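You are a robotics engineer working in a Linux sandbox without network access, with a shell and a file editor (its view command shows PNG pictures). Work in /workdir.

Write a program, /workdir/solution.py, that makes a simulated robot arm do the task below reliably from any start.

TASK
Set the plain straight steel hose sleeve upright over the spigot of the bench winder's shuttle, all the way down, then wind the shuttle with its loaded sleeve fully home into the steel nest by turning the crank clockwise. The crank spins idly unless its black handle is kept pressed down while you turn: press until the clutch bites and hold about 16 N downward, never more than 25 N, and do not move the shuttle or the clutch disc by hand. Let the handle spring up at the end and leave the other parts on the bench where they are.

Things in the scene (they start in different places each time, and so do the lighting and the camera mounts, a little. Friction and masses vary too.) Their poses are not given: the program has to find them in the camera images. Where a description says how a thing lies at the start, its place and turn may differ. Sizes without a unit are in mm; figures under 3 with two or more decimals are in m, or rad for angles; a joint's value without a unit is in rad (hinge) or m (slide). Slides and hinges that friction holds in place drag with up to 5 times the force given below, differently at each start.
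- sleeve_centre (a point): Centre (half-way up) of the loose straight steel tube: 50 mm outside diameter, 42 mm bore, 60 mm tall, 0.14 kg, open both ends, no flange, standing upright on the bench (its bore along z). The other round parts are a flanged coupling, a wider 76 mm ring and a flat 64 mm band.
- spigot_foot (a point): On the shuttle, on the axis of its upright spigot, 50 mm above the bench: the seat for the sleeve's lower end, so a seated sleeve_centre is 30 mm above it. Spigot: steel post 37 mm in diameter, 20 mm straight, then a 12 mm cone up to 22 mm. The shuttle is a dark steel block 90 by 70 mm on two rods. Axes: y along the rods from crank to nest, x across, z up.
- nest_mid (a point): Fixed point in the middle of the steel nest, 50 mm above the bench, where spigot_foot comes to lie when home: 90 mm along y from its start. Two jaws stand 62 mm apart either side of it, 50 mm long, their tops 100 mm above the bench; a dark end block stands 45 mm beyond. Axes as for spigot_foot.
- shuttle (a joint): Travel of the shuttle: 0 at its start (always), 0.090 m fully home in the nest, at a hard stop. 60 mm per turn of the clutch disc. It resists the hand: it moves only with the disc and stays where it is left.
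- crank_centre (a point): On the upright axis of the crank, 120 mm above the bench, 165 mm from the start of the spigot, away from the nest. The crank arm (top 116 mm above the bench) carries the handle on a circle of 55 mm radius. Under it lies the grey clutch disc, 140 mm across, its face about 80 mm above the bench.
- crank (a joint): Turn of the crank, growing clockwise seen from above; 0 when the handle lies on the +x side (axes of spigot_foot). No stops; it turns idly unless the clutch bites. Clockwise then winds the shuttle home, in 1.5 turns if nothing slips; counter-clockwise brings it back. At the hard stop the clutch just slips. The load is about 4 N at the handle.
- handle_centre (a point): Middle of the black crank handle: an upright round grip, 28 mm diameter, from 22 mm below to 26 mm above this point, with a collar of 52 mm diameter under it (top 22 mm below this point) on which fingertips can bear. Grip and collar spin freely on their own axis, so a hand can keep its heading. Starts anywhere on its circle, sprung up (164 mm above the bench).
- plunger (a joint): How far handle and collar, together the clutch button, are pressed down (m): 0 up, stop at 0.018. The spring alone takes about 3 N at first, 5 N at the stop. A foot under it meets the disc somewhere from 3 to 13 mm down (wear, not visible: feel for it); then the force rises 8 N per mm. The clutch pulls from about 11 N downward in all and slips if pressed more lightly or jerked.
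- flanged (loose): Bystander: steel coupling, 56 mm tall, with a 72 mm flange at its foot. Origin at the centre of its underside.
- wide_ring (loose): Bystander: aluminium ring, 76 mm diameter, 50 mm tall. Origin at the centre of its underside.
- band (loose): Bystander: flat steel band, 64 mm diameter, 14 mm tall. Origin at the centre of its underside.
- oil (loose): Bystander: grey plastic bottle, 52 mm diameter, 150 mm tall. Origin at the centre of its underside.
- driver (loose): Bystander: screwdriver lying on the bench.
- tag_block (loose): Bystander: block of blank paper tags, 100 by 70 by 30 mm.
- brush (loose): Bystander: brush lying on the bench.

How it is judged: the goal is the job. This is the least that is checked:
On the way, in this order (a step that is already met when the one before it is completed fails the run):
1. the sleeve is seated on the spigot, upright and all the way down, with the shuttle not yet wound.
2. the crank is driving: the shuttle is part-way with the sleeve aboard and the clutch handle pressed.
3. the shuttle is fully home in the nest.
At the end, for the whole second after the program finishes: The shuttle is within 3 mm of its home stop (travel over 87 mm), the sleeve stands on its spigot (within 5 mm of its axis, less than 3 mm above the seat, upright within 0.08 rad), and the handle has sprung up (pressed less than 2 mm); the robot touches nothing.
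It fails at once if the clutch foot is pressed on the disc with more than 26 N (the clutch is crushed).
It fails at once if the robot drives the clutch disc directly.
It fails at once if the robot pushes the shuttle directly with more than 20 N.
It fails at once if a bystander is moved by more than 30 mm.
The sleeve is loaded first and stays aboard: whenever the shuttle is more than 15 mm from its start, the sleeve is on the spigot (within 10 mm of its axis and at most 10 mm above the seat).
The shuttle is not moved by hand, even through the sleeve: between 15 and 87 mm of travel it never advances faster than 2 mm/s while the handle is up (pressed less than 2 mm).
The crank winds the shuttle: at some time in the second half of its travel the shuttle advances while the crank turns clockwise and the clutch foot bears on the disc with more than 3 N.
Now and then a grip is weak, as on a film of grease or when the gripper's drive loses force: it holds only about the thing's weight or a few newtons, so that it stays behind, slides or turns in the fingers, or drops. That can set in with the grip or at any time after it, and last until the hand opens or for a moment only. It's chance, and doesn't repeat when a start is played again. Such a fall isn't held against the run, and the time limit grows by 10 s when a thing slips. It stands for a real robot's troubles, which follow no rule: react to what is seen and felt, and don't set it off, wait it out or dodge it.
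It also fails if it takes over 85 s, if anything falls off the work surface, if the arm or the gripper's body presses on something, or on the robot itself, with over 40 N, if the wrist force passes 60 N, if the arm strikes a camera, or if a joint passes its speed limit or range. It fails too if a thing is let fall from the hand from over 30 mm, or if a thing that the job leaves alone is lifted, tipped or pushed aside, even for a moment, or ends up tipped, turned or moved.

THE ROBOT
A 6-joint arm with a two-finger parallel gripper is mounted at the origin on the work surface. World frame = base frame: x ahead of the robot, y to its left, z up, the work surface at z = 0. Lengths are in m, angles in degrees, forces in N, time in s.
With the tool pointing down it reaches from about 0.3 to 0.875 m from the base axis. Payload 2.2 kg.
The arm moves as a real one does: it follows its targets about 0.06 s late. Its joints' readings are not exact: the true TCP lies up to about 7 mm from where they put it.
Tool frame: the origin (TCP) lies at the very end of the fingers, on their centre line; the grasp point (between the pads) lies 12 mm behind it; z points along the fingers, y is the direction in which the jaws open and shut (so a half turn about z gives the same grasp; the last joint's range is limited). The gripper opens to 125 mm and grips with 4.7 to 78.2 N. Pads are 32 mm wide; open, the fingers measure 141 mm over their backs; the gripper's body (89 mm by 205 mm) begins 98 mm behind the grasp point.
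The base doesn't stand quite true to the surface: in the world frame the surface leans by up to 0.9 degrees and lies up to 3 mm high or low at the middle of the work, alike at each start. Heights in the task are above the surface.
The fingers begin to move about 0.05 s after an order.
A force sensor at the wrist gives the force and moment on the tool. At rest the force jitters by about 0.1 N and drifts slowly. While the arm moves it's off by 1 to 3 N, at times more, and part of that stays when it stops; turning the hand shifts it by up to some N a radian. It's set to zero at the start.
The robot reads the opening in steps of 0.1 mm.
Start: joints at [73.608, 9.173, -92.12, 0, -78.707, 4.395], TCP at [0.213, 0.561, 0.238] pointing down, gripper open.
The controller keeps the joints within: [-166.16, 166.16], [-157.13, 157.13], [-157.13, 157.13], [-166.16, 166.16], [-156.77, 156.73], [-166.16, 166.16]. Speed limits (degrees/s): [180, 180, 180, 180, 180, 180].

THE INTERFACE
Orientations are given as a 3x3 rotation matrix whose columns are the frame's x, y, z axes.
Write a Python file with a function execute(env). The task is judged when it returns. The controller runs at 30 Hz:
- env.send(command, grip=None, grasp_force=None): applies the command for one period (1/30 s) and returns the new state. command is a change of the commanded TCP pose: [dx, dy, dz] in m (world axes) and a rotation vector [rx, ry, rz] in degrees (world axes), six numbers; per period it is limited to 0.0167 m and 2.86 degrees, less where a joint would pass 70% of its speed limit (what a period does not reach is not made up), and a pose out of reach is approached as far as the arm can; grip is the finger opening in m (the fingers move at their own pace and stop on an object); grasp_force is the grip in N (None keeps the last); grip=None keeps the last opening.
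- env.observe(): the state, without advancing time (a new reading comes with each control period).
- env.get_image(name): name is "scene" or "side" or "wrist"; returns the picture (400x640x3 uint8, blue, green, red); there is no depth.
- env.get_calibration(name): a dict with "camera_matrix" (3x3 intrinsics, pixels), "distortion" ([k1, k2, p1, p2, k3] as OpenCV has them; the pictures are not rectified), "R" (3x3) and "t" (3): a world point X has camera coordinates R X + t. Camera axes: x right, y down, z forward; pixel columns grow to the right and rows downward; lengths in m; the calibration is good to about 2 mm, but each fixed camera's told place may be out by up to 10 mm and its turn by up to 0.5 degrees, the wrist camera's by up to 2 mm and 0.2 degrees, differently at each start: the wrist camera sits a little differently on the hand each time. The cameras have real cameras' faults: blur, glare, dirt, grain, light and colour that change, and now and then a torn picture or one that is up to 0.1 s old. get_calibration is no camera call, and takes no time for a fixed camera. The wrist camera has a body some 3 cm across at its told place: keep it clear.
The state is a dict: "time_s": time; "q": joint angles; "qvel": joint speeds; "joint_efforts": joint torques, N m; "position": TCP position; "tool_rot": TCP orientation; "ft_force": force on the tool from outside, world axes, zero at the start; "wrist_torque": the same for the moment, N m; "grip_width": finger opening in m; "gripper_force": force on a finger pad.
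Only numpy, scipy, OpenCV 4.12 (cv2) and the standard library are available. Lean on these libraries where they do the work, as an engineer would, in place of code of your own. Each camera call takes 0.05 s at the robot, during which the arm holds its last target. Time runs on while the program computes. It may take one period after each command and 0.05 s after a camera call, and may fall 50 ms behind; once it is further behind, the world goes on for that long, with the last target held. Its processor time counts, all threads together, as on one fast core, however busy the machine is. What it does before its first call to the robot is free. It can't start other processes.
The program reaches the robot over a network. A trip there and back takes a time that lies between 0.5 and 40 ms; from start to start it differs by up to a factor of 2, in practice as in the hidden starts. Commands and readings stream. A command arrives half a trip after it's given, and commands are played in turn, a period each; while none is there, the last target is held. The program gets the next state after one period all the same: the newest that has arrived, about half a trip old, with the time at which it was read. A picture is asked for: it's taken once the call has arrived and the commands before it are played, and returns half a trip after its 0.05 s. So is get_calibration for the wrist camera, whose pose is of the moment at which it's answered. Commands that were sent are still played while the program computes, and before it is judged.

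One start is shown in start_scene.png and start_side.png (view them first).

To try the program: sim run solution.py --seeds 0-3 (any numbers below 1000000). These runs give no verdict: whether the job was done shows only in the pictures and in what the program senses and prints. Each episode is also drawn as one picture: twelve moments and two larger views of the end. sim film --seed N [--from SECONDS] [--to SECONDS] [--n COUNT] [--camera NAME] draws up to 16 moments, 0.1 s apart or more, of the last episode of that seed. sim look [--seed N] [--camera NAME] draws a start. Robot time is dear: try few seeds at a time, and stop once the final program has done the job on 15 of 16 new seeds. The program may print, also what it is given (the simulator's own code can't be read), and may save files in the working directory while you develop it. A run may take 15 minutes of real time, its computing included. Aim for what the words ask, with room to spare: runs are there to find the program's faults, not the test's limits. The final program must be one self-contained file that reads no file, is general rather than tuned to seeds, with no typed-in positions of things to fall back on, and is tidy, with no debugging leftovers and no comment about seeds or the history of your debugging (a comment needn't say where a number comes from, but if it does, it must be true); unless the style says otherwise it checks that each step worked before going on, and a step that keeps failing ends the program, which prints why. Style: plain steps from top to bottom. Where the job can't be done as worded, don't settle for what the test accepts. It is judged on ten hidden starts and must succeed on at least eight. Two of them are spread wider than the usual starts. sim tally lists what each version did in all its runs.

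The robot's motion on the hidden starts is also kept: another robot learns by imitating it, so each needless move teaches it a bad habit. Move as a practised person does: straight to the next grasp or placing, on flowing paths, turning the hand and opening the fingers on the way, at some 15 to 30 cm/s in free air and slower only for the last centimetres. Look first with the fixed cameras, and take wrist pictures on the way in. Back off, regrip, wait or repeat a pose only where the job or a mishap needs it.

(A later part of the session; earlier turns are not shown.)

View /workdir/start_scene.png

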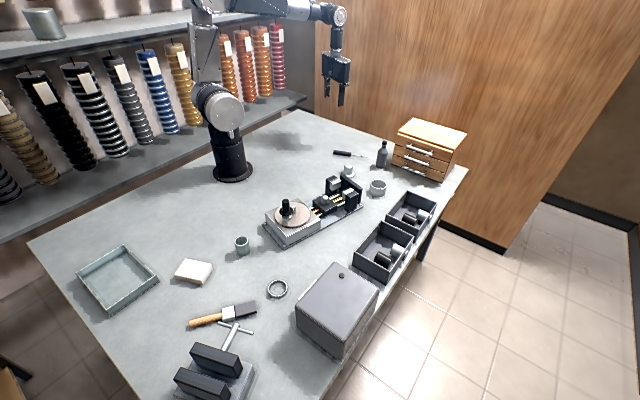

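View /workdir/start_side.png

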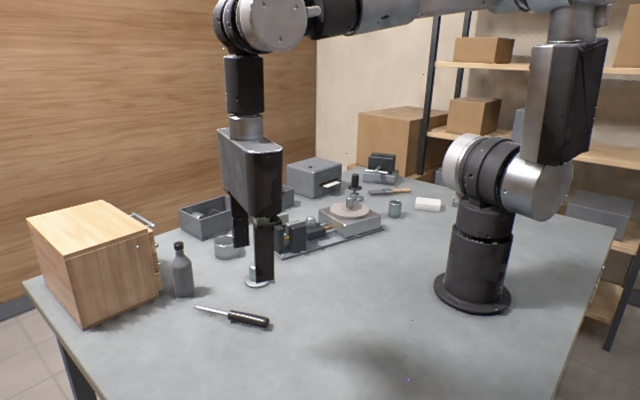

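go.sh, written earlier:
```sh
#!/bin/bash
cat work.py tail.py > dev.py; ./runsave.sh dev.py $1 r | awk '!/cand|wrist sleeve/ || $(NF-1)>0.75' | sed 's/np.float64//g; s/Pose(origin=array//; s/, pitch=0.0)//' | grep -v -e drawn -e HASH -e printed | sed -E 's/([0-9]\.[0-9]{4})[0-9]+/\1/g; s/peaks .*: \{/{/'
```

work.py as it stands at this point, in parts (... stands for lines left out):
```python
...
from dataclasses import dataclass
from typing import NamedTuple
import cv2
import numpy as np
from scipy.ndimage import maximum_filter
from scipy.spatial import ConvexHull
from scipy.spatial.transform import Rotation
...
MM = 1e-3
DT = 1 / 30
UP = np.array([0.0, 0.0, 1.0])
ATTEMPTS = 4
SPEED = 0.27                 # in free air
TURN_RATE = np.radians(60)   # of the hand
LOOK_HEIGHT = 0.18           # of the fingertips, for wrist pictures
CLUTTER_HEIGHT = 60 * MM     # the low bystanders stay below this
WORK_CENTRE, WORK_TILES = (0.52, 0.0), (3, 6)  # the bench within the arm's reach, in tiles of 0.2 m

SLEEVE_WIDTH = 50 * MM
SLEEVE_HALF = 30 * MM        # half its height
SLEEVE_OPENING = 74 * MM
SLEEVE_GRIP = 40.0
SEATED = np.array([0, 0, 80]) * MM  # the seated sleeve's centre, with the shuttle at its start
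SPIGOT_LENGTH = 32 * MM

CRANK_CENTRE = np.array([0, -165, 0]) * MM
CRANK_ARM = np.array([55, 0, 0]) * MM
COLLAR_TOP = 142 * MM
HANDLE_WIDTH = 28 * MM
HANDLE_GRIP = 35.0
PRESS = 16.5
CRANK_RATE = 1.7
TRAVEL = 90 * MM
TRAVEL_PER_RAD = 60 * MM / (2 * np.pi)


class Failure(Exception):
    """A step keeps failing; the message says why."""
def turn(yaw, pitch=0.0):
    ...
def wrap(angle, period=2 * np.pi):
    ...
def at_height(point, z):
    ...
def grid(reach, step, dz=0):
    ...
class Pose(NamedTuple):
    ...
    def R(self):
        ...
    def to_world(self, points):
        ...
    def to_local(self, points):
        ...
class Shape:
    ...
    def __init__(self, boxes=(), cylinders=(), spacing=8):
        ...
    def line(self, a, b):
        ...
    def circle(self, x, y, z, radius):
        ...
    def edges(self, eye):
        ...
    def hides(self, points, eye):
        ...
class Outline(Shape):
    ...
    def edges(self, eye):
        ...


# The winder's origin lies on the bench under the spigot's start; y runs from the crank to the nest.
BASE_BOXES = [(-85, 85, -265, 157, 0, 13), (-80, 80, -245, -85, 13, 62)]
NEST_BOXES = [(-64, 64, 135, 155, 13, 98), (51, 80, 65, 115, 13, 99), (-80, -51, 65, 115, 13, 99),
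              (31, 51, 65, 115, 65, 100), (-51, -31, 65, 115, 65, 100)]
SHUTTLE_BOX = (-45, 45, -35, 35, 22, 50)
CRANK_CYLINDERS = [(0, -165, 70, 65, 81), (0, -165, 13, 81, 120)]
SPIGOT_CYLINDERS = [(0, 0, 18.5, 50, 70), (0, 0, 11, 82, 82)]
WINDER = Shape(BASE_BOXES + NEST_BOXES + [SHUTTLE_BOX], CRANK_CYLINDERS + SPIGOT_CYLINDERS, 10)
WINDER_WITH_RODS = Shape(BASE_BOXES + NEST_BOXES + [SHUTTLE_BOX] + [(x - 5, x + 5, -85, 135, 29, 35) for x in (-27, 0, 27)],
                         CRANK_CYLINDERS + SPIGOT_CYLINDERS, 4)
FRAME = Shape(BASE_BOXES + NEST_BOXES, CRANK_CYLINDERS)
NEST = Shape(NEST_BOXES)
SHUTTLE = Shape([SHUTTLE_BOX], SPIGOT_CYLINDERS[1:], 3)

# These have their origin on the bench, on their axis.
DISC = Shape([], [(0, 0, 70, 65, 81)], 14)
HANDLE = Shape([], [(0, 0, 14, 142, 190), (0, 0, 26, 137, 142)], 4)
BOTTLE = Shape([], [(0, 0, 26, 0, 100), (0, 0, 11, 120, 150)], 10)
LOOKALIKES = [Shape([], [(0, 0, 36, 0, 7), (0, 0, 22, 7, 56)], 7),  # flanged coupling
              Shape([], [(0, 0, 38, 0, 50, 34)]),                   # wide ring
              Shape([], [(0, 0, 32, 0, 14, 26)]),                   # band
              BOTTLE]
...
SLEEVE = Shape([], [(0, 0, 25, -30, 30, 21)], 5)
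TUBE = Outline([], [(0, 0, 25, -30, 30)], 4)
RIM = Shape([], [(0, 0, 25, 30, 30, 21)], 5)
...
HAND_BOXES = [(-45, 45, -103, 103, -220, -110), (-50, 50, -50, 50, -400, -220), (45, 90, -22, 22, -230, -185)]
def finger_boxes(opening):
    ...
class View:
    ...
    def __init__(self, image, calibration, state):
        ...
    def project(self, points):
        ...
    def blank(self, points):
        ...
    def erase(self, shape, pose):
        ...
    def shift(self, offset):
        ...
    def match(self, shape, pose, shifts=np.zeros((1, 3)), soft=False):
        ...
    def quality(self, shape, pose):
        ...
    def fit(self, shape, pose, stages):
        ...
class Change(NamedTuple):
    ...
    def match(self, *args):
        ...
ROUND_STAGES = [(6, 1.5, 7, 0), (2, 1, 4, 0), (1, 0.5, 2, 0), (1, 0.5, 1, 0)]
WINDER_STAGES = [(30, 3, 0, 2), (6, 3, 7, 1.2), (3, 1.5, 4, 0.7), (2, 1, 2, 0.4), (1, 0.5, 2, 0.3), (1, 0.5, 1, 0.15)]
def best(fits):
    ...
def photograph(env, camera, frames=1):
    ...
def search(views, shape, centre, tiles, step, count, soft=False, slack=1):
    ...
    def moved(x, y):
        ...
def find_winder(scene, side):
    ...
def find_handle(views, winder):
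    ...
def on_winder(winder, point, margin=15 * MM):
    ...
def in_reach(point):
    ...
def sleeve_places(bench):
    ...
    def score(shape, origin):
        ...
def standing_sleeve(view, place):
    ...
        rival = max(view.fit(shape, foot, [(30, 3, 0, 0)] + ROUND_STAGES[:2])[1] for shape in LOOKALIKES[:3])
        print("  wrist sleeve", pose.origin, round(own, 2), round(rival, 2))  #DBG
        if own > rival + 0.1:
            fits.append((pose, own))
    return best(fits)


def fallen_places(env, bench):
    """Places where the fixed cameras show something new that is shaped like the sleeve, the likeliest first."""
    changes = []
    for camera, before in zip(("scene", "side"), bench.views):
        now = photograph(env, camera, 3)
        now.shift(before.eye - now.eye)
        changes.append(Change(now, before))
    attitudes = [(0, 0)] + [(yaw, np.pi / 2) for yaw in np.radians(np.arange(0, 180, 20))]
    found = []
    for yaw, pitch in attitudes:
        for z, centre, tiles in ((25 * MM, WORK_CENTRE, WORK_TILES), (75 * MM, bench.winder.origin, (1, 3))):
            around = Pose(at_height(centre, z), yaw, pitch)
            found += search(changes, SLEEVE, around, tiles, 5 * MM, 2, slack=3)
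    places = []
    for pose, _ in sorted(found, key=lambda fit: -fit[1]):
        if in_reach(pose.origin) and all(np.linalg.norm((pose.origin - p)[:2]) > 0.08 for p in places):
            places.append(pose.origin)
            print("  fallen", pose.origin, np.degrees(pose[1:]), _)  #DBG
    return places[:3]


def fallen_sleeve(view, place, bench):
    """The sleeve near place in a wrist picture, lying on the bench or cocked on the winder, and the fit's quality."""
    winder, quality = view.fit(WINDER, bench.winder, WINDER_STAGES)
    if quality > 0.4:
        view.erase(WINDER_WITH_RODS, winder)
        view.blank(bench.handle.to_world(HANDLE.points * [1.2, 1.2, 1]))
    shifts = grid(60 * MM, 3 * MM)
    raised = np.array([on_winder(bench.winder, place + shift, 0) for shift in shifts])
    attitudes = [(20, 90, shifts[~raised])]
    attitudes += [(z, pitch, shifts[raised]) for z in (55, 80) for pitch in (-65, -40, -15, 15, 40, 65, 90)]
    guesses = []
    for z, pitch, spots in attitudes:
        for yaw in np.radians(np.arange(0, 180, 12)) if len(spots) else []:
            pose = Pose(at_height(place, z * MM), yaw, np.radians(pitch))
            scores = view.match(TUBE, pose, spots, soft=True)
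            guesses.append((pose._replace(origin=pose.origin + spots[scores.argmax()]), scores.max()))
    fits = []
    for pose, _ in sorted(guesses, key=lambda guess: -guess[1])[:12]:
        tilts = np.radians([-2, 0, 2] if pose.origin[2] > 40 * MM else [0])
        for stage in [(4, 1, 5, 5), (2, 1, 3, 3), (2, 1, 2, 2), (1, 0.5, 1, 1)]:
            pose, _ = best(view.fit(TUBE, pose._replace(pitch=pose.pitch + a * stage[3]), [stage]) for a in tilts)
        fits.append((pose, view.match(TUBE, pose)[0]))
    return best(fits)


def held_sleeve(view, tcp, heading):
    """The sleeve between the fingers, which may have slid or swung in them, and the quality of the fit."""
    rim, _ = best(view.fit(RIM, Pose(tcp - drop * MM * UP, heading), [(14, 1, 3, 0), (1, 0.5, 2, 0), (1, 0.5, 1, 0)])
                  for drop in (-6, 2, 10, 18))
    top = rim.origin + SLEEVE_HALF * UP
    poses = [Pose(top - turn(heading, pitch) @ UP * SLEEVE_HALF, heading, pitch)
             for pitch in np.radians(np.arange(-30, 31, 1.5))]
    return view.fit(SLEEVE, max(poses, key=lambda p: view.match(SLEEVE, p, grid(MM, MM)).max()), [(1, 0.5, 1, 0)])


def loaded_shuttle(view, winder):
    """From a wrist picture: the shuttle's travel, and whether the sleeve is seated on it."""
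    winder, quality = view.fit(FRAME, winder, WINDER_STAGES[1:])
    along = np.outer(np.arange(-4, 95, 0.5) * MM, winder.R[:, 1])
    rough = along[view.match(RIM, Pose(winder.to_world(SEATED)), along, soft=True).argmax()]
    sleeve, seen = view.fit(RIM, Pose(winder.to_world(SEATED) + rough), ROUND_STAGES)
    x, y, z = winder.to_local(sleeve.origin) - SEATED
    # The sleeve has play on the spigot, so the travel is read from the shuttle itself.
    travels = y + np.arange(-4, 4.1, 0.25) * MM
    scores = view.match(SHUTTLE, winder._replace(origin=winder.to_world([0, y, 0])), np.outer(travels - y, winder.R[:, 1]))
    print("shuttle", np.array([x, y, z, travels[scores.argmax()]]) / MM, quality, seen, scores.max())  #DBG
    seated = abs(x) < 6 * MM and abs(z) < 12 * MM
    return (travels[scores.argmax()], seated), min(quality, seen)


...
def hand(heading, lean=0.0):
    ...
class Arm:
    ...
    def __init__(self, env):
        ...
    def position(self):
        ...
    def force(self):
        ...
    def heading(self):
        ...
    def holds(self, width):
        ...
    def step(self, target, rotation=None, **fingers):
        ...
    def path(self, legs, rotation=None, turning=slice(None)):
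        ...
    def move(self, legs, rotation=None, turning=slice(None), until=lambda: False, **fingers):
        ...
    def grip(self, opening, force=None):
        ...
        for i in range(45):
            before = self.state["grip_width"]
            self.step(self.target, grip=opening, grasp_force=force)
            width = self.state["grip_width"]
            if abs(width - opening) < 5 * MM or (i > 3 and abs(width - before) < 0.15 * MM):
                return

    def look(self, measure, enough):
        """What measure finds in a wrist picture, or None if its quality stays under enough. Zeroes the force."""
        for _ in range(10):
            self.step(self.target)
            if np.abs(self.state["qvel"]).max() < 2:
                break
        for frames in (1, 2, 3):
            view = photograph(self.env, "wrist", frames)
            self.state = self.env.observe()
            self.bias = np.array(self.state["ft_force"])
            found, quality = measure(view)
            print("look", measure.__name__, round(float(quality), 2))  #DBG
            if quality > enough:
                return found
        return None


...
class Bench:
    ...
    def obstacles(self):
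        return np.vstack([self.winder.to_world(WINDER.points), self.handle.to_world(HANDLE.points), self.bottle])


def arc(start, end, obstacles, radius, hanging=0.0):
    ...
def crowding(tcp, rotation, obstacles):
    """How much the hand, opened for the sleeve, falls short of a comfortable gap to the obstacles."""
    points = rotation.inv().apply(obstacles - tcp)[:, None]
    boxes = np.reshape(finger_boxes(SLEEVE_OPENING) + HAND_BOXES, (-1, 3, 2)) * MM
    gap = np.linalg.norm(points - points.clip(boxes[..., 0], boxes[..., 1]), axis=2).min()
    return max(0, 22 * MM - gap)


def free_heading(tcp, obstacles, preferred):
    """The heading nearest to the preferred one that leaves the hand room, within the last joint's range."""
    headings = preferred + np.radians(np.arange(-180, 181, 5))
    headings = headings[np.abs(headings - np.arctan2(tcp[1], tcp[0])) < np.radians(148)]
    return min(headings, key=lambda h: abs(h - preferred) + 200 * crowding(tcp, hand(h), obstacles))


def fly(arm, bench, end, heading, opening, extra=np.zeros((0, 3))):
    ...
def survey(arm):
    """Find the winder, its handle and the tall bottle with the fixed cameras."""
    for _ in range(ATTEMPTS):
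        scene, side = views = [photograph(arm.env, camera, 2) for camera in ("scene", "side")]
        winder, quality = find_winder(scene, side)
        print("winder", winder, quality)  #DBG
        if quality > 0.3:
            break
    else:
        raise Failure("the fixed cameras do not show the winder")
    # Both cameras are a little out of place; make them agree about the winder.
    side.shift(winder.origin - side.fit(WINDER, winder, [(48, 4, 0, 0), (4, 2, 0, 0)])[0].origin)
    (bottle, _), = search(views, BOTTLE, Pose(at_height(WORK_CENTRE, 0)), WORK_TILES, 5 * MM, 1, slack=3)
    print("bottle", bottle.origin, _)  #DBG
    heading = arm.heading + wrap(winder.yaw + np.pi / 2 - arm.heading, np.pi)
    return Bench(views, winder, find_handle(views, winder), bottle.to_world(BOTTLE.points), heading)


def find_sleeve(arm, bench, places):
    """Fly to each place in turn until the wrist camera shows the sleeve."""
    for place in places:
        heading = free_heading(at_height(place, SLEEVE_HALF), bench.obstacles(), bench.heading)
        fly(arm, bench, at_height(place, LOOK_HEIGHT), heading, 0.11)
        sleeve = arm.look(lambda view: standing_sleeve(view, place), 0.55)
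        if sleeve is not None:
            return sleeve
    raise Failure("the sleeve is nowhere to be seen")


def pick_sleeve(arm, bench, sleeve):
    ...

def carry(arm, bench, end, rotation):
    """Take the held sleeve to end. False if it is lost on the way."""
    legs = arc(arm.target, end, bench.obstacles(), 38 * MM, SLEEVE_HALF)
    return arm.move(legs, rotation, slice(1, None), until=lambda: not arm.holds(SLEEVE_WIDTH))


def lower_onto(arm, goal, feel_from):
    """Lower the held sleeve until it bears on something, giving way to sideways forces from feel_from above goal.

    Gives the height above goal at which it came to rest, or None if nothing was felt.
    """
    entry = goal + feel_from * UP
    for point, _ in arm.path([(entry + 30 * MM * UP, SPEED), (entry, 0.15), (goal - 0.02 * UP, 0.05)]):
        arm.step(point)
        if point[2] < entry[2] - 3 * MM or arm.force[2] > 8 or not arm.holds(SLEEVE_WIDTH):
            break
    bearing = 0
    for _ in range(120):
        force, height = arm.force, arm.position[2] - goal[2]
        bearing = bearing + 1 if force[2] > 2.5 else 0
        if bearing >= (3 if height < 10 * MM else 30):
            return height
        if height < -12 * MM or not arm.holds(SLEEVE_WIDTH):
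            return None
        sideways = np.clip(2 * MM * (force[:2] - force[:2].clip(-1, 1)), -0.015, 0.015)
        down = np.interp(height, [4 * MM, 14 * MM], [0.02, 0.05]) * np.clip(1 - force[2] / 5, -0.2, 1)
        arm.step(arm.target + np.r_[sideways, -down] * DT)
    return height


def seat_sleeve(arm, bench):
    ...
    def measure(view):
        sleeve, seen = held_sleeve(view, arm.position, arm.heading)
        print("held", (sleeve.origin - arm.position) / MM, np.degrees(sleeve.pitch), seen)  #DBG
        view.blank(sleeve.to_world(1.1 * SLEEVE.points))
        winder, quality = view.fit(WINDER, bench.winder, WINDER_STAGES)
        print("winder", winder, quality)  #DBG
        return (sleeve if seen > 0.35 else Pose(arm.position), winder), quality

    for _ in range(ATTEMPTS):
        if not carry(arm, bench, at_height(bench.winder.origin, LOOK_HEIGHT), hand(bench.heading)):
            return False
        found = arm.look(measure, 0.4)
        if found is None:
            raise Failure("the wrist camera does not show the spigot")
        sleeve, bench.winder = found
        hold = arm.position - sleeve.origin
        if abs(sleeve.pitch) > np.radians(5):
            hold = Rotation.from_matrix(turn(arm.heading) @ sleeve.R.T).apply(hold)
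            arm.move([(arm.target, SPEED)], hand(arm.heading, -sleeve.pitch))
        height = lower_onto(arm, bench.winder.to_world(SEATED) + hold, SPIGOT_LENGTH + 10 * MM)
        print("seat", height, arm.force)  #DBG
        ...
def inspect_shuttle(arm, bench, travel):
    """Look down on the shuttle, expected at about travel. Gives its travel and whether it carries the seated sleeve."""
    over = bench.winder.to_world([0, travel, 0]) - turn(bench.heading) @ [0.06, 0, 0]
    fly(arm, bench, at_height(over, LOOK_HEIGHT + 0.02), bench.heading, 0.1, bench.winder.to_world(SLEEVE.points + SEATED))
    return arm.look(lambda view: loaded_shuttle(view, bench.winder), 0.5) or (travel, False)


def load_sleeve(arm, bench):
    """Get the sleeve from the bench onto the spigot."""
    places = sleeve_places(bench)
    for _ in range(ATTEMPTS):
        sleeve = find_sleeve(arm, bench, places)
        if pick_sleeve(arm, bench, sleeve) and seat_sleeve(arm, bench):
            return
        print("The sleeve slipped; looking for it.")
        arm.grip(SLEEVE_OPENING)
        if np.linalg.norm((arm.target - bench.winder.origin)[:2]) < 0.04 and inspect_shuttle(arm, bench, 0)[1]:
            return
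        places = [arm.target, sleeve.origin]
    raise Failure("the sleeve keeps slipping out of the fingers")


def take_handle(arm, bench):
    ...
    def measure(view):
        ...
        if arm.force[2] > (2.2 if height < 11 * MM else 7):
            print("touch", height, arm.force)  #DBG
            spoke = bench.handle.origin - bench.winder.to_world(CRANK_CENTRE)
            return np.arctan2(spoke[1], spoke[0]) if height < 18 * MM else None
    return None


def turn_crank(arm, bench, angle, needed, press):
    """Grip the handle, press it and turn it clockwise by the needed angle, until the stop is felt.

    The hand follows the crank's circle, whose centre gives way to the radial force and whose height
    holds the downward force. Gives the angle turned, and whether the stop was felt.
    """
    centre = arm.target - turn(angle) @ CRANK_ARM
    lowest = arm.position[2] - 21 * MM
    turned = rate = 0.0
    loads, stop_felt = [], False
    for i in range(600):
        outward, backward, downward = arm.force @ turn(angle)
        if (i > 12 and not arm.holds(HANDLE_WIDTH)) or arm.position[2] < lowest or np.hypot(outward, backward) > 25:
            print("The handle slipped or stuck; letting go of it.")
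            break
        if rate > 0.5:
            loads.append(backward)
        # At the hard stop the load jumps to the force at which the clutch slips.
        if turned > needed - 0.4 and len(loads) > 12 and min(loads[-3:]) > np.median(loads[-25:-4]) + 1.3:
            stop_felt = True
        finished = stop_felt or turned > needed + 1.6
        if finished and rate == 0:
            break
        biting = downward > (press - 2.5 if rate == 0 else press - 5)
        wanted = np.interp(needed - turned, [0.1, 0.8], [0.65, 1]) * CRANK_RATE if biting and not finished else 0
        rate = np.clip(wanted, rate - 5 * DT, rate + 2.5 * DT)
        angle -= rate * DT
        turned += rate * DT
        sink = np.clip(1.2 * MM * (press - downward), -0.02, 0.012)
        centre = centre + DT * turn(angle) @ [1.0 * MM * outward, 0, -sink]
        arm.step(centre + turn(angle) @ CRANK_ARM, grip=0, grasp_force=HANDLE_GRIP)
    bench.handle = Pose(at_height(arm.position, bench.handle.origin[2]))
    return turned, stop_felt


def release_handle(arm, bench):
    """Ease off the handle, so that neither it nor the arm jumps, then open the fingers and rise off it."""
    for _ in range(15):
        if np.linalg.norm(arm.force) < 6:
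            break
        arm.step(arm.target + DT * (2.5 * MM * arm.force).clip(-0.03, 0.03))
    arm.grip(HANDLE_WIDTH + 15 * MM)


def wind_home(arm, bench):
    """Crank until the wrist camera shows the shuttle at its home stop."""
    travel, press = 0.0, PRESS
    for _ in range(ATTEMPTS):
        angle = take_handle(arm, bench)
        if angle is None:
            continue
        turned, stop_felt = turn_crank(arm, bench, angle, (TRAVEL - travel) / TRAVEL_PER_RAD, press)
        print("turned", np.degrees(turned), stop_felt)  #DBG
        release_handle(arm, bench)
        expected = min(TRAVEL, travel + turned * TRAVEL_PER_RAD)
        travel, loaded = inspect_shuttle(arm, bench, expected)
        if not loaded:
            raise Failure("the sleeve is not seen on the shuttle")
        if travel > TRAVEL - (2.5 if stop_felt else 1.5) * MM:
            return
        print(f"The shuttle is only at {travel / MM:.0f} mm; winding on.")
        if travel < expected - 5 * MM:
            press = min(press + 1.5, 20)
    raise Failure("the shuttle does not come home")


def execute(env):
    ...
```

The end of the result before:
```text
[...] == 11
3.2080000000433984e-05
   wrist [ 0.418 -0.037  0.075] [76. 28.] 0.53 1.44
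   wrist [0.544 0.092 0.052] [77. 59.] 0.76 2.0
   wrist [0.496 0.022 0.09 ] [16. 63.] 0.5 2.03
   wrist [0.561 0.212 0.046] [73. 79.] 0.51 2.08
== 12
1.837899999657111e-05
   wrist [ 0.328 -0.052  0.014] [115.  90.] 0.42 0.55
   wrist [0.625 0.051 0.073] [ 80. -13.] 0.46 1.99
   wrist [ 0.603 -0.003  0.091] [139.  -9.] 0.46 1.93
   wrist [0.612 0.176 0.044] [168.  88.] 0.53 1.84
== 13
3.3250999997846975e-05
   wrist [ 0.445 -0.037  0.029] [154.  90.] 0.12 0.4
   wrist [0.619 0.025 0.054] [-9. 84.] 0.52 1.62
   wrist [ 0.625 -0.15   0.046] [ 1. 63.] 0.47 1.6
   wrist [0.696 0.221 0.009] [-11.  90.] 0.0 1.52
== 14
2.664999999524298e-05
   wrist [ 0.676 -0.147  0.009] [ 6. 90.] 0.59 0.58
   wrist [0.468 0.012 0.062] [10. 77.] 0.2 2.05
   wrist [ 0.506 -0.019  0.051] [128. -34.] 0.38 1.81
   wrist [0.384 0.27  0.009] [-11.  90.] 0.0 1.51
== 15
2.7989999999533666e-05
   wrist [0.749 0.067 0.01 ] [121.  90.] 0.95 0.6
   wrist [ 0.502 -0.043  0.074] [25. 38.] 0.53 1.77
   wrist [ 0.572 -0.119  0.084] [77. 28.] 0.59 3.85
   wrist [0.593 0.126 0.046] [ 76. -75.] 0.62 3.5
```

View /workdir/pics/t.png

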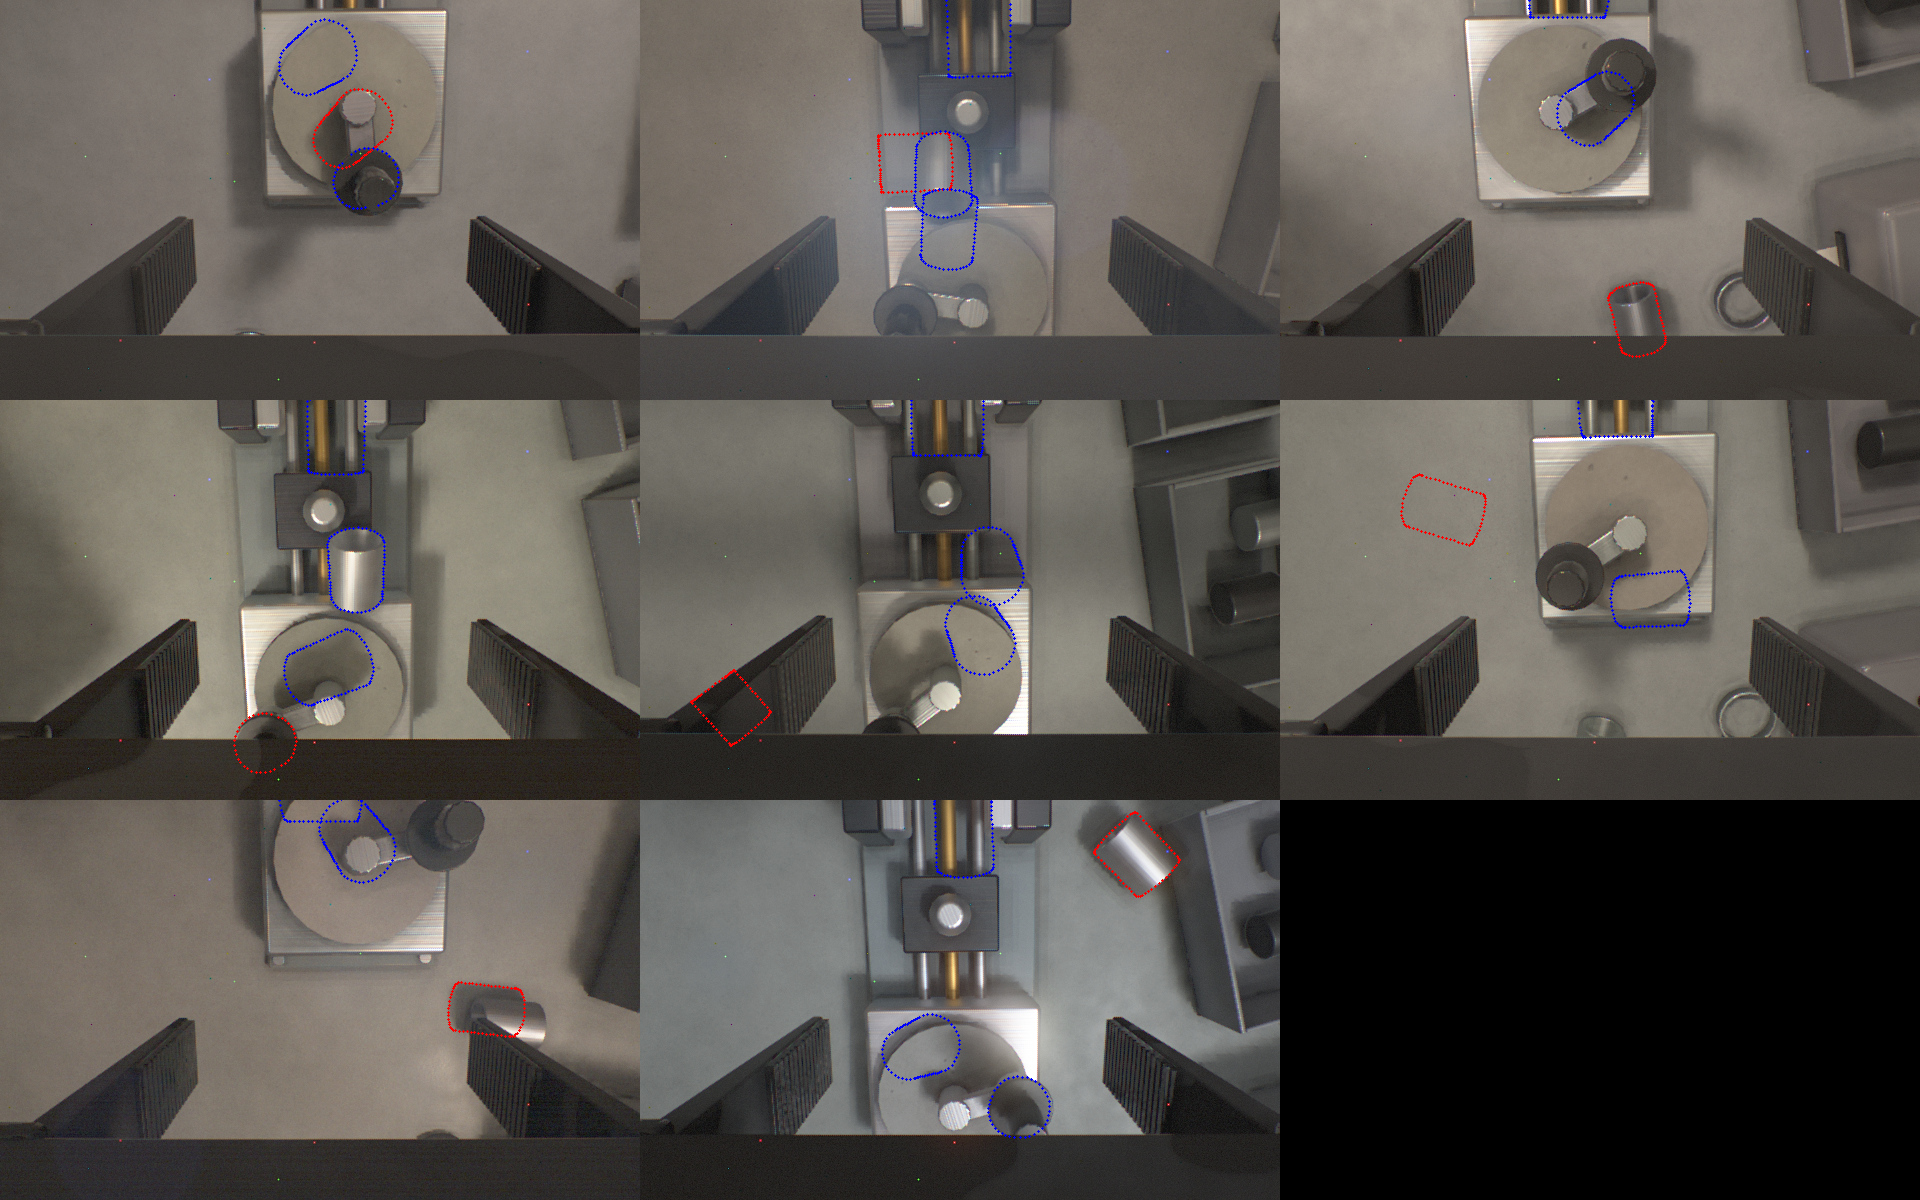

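```bash
cd /workdir; python3 - <<'E'
s=open('work.py').read()
def rep(a,b):
    global s
    assert s.count(a)==1,(s.count(a),a); s=s.replace(a,b)
def block(start,end,new):
    global s
    a=s.index(start); b=s.index(end,a); s=s[:a]+new+s[b:]
rep("PRESS = 16.5\nCRANK_RATE = 1.7","PRESS = 16.0\nCRANK_RATE = 1.6")
rep("SPIGOT_LENGTH = 32 * MM\n","SPIGOT_LENGTH = 32 * MM\nLEAN = np.radians(45)        # of the hand, either way, to stand a lying sleeve up\n")
rep('''WINDER_WITH_RODS = Shape(BASE_BOXES + NEST_BOXES + [SHUTTLE_BOX] + [(x - 5, x + 5, -85, 135, 29, 35) for x in (-27, 0, 27)],
                         CRANK_CYLINDERS + SPIGOT_CYLINDERS, 4)''','''WINDER_WITH_RODS = Shape(BASE_BOXES + NEST_BOXES + [SHUTTLE_BOX] + ROD_BOXES, CRANK_CYLINDERS + SPIGOT_CYLINDERS, 4)
HANDLE_SWEEP = Shape([], [(0, -165, 69, 190, 190), (0, -165, 30, 190, 190), (0, -165, 81, 142, 142)], 12)''')
rep("CRANK_CYLINDERS = [","ROD_BOXES = [(x - 5, x + 5, -85, 135, 29, 35) for x in (-27, 0, 27)]\nCRANK_CYLINDERS = [")
rep("return np.vstack([self.winder.to_world(WINDER.points), self.handle.to_world(HANDLE.points), self.bottle])",
    "return np.vstack([self.winder.to_world(WINDER.points), self.winder.to_world(HANDLE_SWEEP.points), self.bottle])")

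block("def fallen_places","def fallen_sleeve",'''def fallen_places(env, bench, last_held):
    """Places to look for a sleeve that has fallen, the likeliest first."""
    yield last_held
    changes = []
    for camera, before in zip(("scene", "side"), bench.views):
        now = photograph(env, camera, 3)
        now.shift(before.eye - now.eye)
        changes.append(Change(now, before))
    found = []
    for yaw, pitch in [(0, 0)] + [(yaw, np.pi / 2) for yaw in np.radians(np.arange(0, 180, 20))]:
        around = Pose(at_height(WORK_CENTRE, SLEEVE_WIDTH / 2), yaw, pitch)
        found += [(p.origin, score) for p, score in search(changes, SLEEVE, around, WORK_TILES, 5 * MM, 3, slack=3)
                  if in_reach(p.origin) and not on_winder(bench.winder, p.origin)]
    # The fixed cameras cannot make it out on the winder: its hollows rank just below a clear find on the bench.
    found += [(bench.winder.to_world([0, y, 0]), 0.39) for y in (-0.05, 0.07, -0.165)]
    tried = []
    for place, score in sorted(found, key=lambda fit: -fit[1]):
        if len(tried) < 7 and all(np.linalg.norm((place - other)[:2]) > 0.05 for other in tried):
            print("  fallen", place, score)  #DBG
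            tried.append(place)
            yield place


''')
rep('''        fits.append((pose, view.match(TUBE, pose)[0]))
    return best(fits)
''','''        fits.append((pose, view.match(TUBE, pose)[0]))
    # The outline leaves open which end is the higher one; the mouth that is in sight settles it.
    good = best(fits)[1] - 0.12
    print("  tubes", [(np.round(p.origin, 3), np.degrees(p[1:]).round(), round(float(q), 2)) for p, q in fits if q > good][:3])  #DBG
    return max((fit for fit in fits if fit[1] > good), key=lambda fit: 2 * fit[1] + view.match(SLEEVE, fit[0])[0])
''')
block("def held_sleeve","def loaded_shuttle",'''def held_sleeve(view, tcp, heading):
    """The sleeve between the fingers: as it was gripped, unless it is clearly seen to have slid or swung."""
    rim, _ = best(view.fit(RIM, Pose(tcp - drop * MM * UP, heading), [(14, 1, 3, 0), (1, 0.5, 2, 0), (1, 0.5, 1, 0)])
                  for drop in (-6, 2, 10, 18))
    top = rim.origin + SLEEVE_HALF * UP
    poses = [Pose(top - turn(heading, pitch) @ UP * SLEEVE_HALF, heading, pitch)
             for pitch in np.radians(np.arange(-30, 31, 1.5))]
    pose = max(poses, key=lambda p: view.match(SLEEVE, p, grid(MM, MM)).max() - 0.3 * abs(p.pitch))
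    pose, quality = view.fit(SLEEVE, pose, [(1, 0.5, 1, 0)])
    print("held", (pose.origin - tcp) / MM, np.degrees(pose.pitch), quality)  #DBG
    return pose if quality > 0.5 else Pose(tcp, heading)


''')
rep("    def look(self, measure, enough):","    def look(self, measure, enough, tries=3):")
rep('''        for _ in range(10):
            self.step(self.target)
            if np.abs(self.state["qvel"]).max() < 2:
                break
        for frames in (1, 2, 3):''','''        self.settle()
        for frames in range(1, tries + 1):''')
rep('''    def look(self, measure''','''    def settle(self):
        """Let the arm catch up with its target, and zero the force."""
        for _ in range(10):
            self.step(self.target)
            if np.abs(self.state["qvel"]).max() < 2:
                break
        self.bias = np.array(self.state["ft_force"])

    def look(self, measure''')
rep("stays under enough. Zeroes the force.","stays under enough.")

block("def free_heading","def fly",'''def free_heading(tcp, obstacles, preferred, leans=(0,)):
    """The heading nearest to the preferred one that leaves the hand room, within the last joint's range."""
    headings = preferred + np.radians(np.arange(-180, 181, 5))
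    headings = headings[np.abs(headings - np.arctan2(tcp[1], tcp[0])) < np.radians(148)]
    return min(headings, key=lambda h: abs(h - preferred) + 200 * sum(crowding(tcp, hand(h, a), obstacles) for a in leans))


''')
block("def find_sleeve","def lower_onto",'''def find_sleeve(arm, bench, places, fallen):
    """Fly to each place in turn until the wrist camera shows the sleeve, which stands unless it may have fallen."""
    def measure(view):
        standing = standing_sleeve(view, place)
        if standing[1] > 0.7 or not fallen:
            return standing
        sleeve, quality = fallen_sleeve(view, place, bench)
        return sleeve, quality - 0.1

    for place in places:
        heading = free_heading(at_height(place, SLEEVE_HALF), bench.obstacles(), bench.heading)
        fly(arm, bench, at_height(place, LOOK_HEIGHT + 0.03 * fallen), heading, 0.11)
        sleeve = arm.look(measure, 0.55, tries=2)
        if sleeve is not None:
            return sleeve
    raise Failure("the sleeve is nowhere to be seen")


def grip_sleeve(arm, bench, grasp, heading):
    """Come down on the sleeve and close the fingers with their tips at grasp. True if it is between them."""
    legs = arc(arm.target, grasp + 0.1 * UP, bench.obstacles(), SLEEVE_OPENING / 2)
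    arm.move(legs + [(grasp + 25 * MM * UP, 0.22), (grasp, 0.1)], hand(heading), slice(len(legs)),
             until=lambda: arm.force[2] > 8, grip=SLEEVE_OPENING)
    if arm.position[2] > grasp[2] + 15 * MM:
        return False
    arm.grip(0, SLEEVE_GRIP)
    print("gripped", arm.state["grip_width"], arm.force)  #DBG
    return arm.holds(SLEEVE_WIDTH)


def carry(arm, bench, end, rotation, from_rest=True):
    """Take the held sleeve to end. False if it is lost on the way.

    If the pads go slack as it leaves its place of rest, it is put back and gripped again.
    """
    start = arm.target

    def slack():
        return from_rest and arm.position[2] < start[2] + 20 * MM and arm.state["gripper_force"] < SLEEVE_GRIP / 4

    for _ in range(ATTEMPTS):
        legs = arc(start, end, bench.obstacles(), 38 * MM, SLEEVE_HALF)
        if arm.move(legs, rotation, slice(1, None), until=lambda: slack() or not arm.holds(SLEEVE_WIDTH)):
            return True
        if not arm.holds(SLEEVE_WIDTH):
            break
        print("The grip is weak; gripping again.")
        arm.move([(start, 0.08)], until=lambda: arm.force[2] > 6 or not arm.holds(SLEEVE_WIDTH))
        if not arm.holds(SLEEVE_WIDTH):
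            break
        arm.grip(SLEEVE_OPENING)
        arm.move([(start, 0.08)])
        arm.grip(0, SLEEVE_GRIP)
    return False


''')
rep("if height < -12 * MM or not","if height < -14 * MM or not")
rep("down = np.interp(height, [4 * MM, 14 * MM], [0.02, 0.05])","down = np.interp(height, [6 * MM, 16 * MM], [0.016, 0.05])")
rep('''        sleeve, seen = held_sleeve(view, arm.position, arm.heading)
        print("held", (sleeve.origin - arm.position) / MM, np.degrees(sleeve.pitch), seen)  #DBG
''','''        sleeve = held_sleeve(view, arm.position, arm.heading)
''')
rep("return (sleeve if seen > 0.35 else Pose(arm.position), winder), quality","return (sleeve, winder), quality")
rep('''    for _ in range(ATTEMPTS):
        if not carry(arm, bench, at_height(bench.winder.origin, LOOK_HEIGHT), hand(bench.heading)):''','''    for attempt in range(ATTEMPTS):
        if not carry(arm, bench, at_height(bench.winder.origin, LOOK_HEIGHT), hand(bench.heading), attempt == 0):''')
rep('''            arm.move([(arm.target, SPEED)], hand(arm.heading, -sleeve.pitch))
''','''            arm.move([(arm.target, SPEED)], hand(arm.heading, -sleeve.pitch))
            arm.settle()
''')
block("def load_sleeve","def turn_crank",'''def stand_up(arm, bench, sleeve, spot):
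    """Take a fallen sleeve to the free spot on the bench and leave it standing there."""
    def tips(centre_height, lean):
        return spot + centre_height * UP - 8 * MM * turn(heading, lean) @ UP

    def set_down(centre_height, lean):
        arm.move([(tips(centre_height + 45 * MM, lean), 0.1)], hand(heading, lean))
        arm.settle()
        lower_onto(arm, tips(centre_height, lean), 12 * MM)
        arm.grip(SLEEVE_OPENING)

    bearing = np.arctan2(sleeve.origin[1], sleeve.origin[0])
    heading = bearing + wrap(sleeve.yaw - bearing, np.pi)
    pitch = wrap(sleeve.pitch * np.cos(heading - sleeve.yaw), np.pi)
    grasp = at_height(sleeve.origin, max(sleeve.origin[2] - 8 * MM, spot[2] + 17 * MM))
    if not grip_sleeve(arm, bench, grasp, heading):
        return
    # The arm leans its hand most easily across its own reach.
    across = np.arctan2(spot[1], spot[0]) + np.pi / 2
    heading = free_heading(tips(SLEEVE_HALF, 0), bench.obstacles(), heading + wrap(across - heading, np.pi), (-LEAN, LEAN))
    if not carry(arm, bench, spot + 0.1 * UP, hand(heading)):
        return
    if abs(pitch) > LEAN:
        # The hand cannot turn it upright in one go: lay it down and take it again, leaning.
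        set_down(SLEEVE_WIDTH / 2, np.copysign(np.pi / 2, pitch) - pitch)
        arm.move([(tips(SLEEVE_WIDTH / 2 + 3 * MM, LEAN), 0.05)], hand(heading, LEAN))
        arm.grip(0, SLEEVE_GRIP)
        arm.move([(arm.target + 40 * MM * UP, 0.15)])
        pitch = LEAN
    set_down(SLEEVE_HALF, -pitch)
    arm.move([(arm.target + 70 * MM * UP, 0.15), (spot + LOOK_HEIGHT * UP, 0.15)], hand(heading), slice(1, None))


def load_sleeve(arm, bench):
    """Get the sleeve from the bench onto the spigot."""
    sleeve = find_sleeve(arm, bench, sleeve_places(bench), fallen=False)
    spot = sleeve.origin - (SLEEVE_HALF - 3 * MM) * UP
    for _ in range(ATTEMPTS + 1):
        if sleeve.pitch:
            print("The sleeve has fallen over; standing it up.")
            stand_up(arm, bench, sleeve, spot)
        else:
            grasp = sleeve.origin + 3 * MM * UP
            heading = free_heading(grasp, bench.obstacles(), arm.heading)
            if grip_sleeve(arm, bench, grasp, heading) and seat_sleeve(arm, bench):
                return
            print("The sleeve has slipped; looking for it.")
        arm.grip(SLEEVE_OPENING)
        last_held = arm.target
        if np.linalg.norm((last_held - bench.winder.origin)[:2]) < 0.04 and inspect_shuttle(arm, bench, 0)[1]:
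            return
        sleeve = find_sleeve(arm, bench, fallen_places(arm.env, bench, last_held), fallen=True)
    raise Failure("the sleeve keeps slipping out of the fingers")


def take_handle(arm, bench):
    """Set the fingertips on the handle's collar. Gives the handle's direction from the crank's axis, or None."""
    def measure(view):
        winder, quality = view.fit(FRAME, bench.winder, WINDER_STAGES[1:])
        handle, seen = view.fit(HANDLE, find_handle([view], winder), ROUND_STAGES[1:])
        print("handle", winder, quality, handle.origin, seen, np.linalg.norm((handle.origin - winder.to_world(CRANK_CENTRE))[:2]))  #DBG
        return (winder, handle), min(quality, seen - 0.15)

    for lookout in (at_height(bench.handle.origin, 0.22), at_height(bench.winder.to_world(CRANK_CENTRE), 0.3)):
        fly(arm, bench, lookout, bench.heading, 0.09, bench.winder.to_world(SLEEVE.points + SEATED))
        found = arm.look(measure, 0.35)
        if found is not None:
            break
    else:
        raise Failure("the wrist camera does not show the handle")
    bench.winder, bench.handle = found
    collar = at_height(bench.handle.origin, bench.winder.origin[2] + COLLAR_TOP)
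    for point, _ in arm.path([(collar + 72 * MM * UP, 0.15), (collar + 15 * MM * UP, 0.13), (collar - 14 * MM * UP, 0.028)]):
        height = arm.position[2] - collar[2]
        arm.step(point, grip=HANDLE_WIDTH + (7 if height < 45 * MM else 28) * MM, grasp_force=10)
        if arm.force[2] > (2.6 if height < 14 * MM else 7):
            print("touch", height, arm.position[2], arm.force)  #DBG
            spoke = bench.handle.origin - bench.winder.to_world(CRANK_CENTRE)
            return np.arctan2(spoke[1], spoke[0]) if height < 20 * MM else None
    return None


''')
rep("1.2 * MM * (press - downward)","1.5 * MM * (press - downward)")
rep("press = min(press + 1.5, 20)","press = min(press + 1.5, 19)")
rep("def release_handle(arm, bench):","def release_handle(arm):"); rep("release_handle(arm, bench)","release_handle(arm)")
rep("then open the fingers and rise off it.","then open the fingers.")
open('work.py','w').write(s)
E
time ./go.sh 20-25 | grep -v -e look -e bottle
```

```text
seed 20: ran (22.42 s, 0.47 s of it while the program computed)
  {'wrist_N': 22.75, 'joint_speed': 0.27}
     0.40 winder ([0.4855, 0.0506, 0.    ]), yaw=(-3.4694e-18) 0.5704
     0.57   cand [0.69 0.33] 0.77 0.72
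     2.58   wrist sleeve [0.5235 0.2762 0.016 ] 1.22 0.62
     4.31 gripped 0.0491 [ 0.1202 -0.0872  0.2936]
     6.19 held [-0.3957 -1.1125  3.    ] 0.0 0.6233
     6.25 winder ([ 0.4703,  0.0632, -0.008 ]), yaw=(0.0253) 0.8567
     7.98 seat 0.0015 [-3.1293  0.5038 11.604 ]
    10.11 handle ([ 0.4687,  0.0651, -0.009 ]), yaw=(0.0279) 0.8426 [ 0.4946 -0.1517 -0.015 ] 1.0539 0.0560
    11.47 touch 0.0028 0.1351 [-0.6448  0.2132  3.3061]
    19.31 turned 561.8363 True
    21.06 shuttle [ 0.1984 90.3326 -6.     90.0826] 0.8912 1.2810 0.3977
    21.06 Done: the sleeve is on the spigot and the shuttle is home.
seed 21: ran (24.83 s, 0.22 s of it while the program computed)
  {'wrist_N': 18.41, 'joint_speed': 0.29}
     0.36 winder ([ 0.5263, -0.0536,  0.    ]), yaw=(-0.2530) 0.7042
     0.52   cand [ 0.382 -0.406] 1.02 0.76
     4.69   wrist sleeve [ 0.381 -0.401  0.025] 1.09 0.69
     6.12 gripped 0.0494 [-0.426  -0.3304 -0.0175]
     8.80 held [-0.6961 -1.6578 -5.    ] 0.0 0.8581
     8.80 winder ([ 0.5239, -0.0494, -0.007 ]), yaw=(-0.2338) 0.8266
    10.70 seat -0.0013 [-1.9541  0.6137  9.6759]
    12.64 handle ([ 0.5235, -0.0484, -0.01  ]), yaw=(-0.2312) 0.8473 [ 0.4301 -0.2116 -0.014 ] 1.0252 0.0556
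    13.88 touch 0.0049 0.1361 [0.0002 0.6735 2.6646]
    21.51 turned 561.8363 True
    23.52 shuttle [ 0.7464 92.5171 -6.     90.5171] 0.8752 1.2421 0.3990
    23.52 Done: the sleeve is on the spigot and the shuttle is home.
seed 22: ran (24.6 s, 0.37 s of it while the program computed)
  {'wrist_N': 18.92, 'joint_speed': 0.34}
     0.40 winder ([ 0.5705, -0.0794,  0.    ]), yaw=(0.0872) 0.6924
     0.57   cand [ 0.354 -0.426] 0.86 0.7
     4.78   wrist sleeve [ 0.3587 -0.4299  0.02  ] 1.2 0.71
     6.30 gripped 0.0490 [-0.7947 -0.2646  0.5359]
     8.98 held [-0.128   0.2486  0.    ] 0.0 0.9110
     8.98 winder ([ 0.5728, -0.0786, -0.008 ]), yaw=(0.1055) 0.8845
    10.82 seat -0.0006 [-2.3477  0.8085  7.9697]
    12.62 handle ([ 0.5717, -0.0776, -0.011 ]), yaw=(0.1125) 0.8823 [ 0.5361 -0.2301 -0.016 ] 0.9512 0.0553
    13.86 touch 0.0054 0.1356 [-0.657   0.6373  2.8416]
    21.12 turned 561.8363 True
    23.23 shuttle [ 2.3851 90.7065 -3.     90.2065] 0.9810 1.2378 0.4891
    23.23 Done: the sleeve is on the spigot and the shuttle is home.
seed 23: ran (22.41 s, 0.28 s of it while the program computed)
  {'wrist_N': 24.92, 'joint_speed': 0.22}
     0.40 winder ([ 0.6183, -0.0256,  0.    ]), yaw=(-0.2356) 0.7840
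     0.59   cand [0.462 0.394] 0.96 0.71
     2.27   wrist sleeve [0.4581 0.3989 0.015 ] 1.0 0.7
     3.74 gripped 0.0490 [-0.6497  0.1183  0.0048]
     6.36 held [-0.364  -1.3027  0.    ] 0.0 0.7679
     6.36 winder ([ 0.6148, -0.0209, -0.007 ]), yaw=(-0.2190) 0.8363
     8.26 seat -0.0008 [-2.5026  0.2428  6.9938]
    10.31 handle ([ 0.6144, -0.0187, -0.009 ]), yaw=(-0.2234) 0.8657 [ 0.5774 -0.2363 -0.015 ] 0.9671 0.0566
    11.61 touch 0.0030 0.1354 [-0.5365  0.3019  3.1147]
    19.38 turned 559.8500 True
    21.09 shuttle [ 1.5467 92.2337 -4.     89.7337] 0.8712 1.2768 0.5112
    21.09 Done: the sleeve is on the spigot and the shuttle is home.
seed 24: ran (21.92 s, 0.38 s of it while the program computed)
  {'wrist_N': 24.23, 'joint_speed': 0.26}
     0.35 winder ([ 0.6185, -0.0294,  0.    ]), yaw=(0.0087) 0.6668
     0.50   cand [0.41  0.278] 0.88 0.61
     2.33   wrist sleeve [0.3988 0.2895 0.015 ] 1.04 0.73
     3.85 gripped 0.0498 [ 0.2711  0.0326 -1.4036]
     6.18 held [-2.1111 -1.4922  2.    ] 0.0 0.8671
     6.25 winder ([ 0.6109, -0.0191, -0.009 ]), yaw=(0.0174) 0.8871
     8.08 seat 3.7018e-05 [-1.8084  0.1252  6.6761]
    10.18 handle ([ 0.6099, -0.0174, -0.008 ]), yaw=(0.0174) 0.8245 [ 0.6171 -0.2392 -0.012 ] 1.0320 0.0570
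    11.51 touch 0.0021 0.1354 [-0.6179  0.5036  2.6411]
    18.91 turned 561.8363 True
    20.62 shuttle [ 0.1283 92.3703 -5.     90.6203] 0.8554 1.3585 0.4299
    20.62 Done: the sleeve is on the spigot and the shuttle is home.
seed 25: ran (24.13 s, 0.25 s of it while the program computed)
  {'wrist_N': 21.02, 'joint_speed': 0.24}
     0.42 winder ([0.5325, 0.0906, 0.    ]), yaw=(-0.0872) 0.7033
     0.58   cand [ 0.554 -0.278] 0.91 0.62
     4.55   wrist sleeve [ 0.5455 -0.2673  0.023 ] 1.01 0.63
     5.98 gripped 0.0489 [ 0.5335  0.3385 -1.4228]
     8.65 held [-2.0082  0.1293 -3.    ] 0.0 0.6733
     8.65 winder ([ 0.5181,  0.1048, -0.01  ]), yaw=(-0.0706) 0.9029
    10.32 seat 0.0018 [-2.0503  0.551   8.4107]
    12.08 handle ([ 0.5171,  0.1053, -0.01  ]), yaw=(-0.0602) 0.8744 [ 0.4697 -0.0186 -0.014 ] 1.1163 0.0553
    13.42 touch 0.0039 0.1352 [-0.7149  0.6389  2.8086]
    20.62 turned 559.8500 True
    22.82 shuttle [ 1.5845 91.0242 -4.     89.7742] 0.9187 1.2615 0.4708
    22.82 Done: the sleeve is on the spigot and the shuttle is home.
6 run

real	3m27.112s
user	0m0.137s
sys	0m0.115s
```

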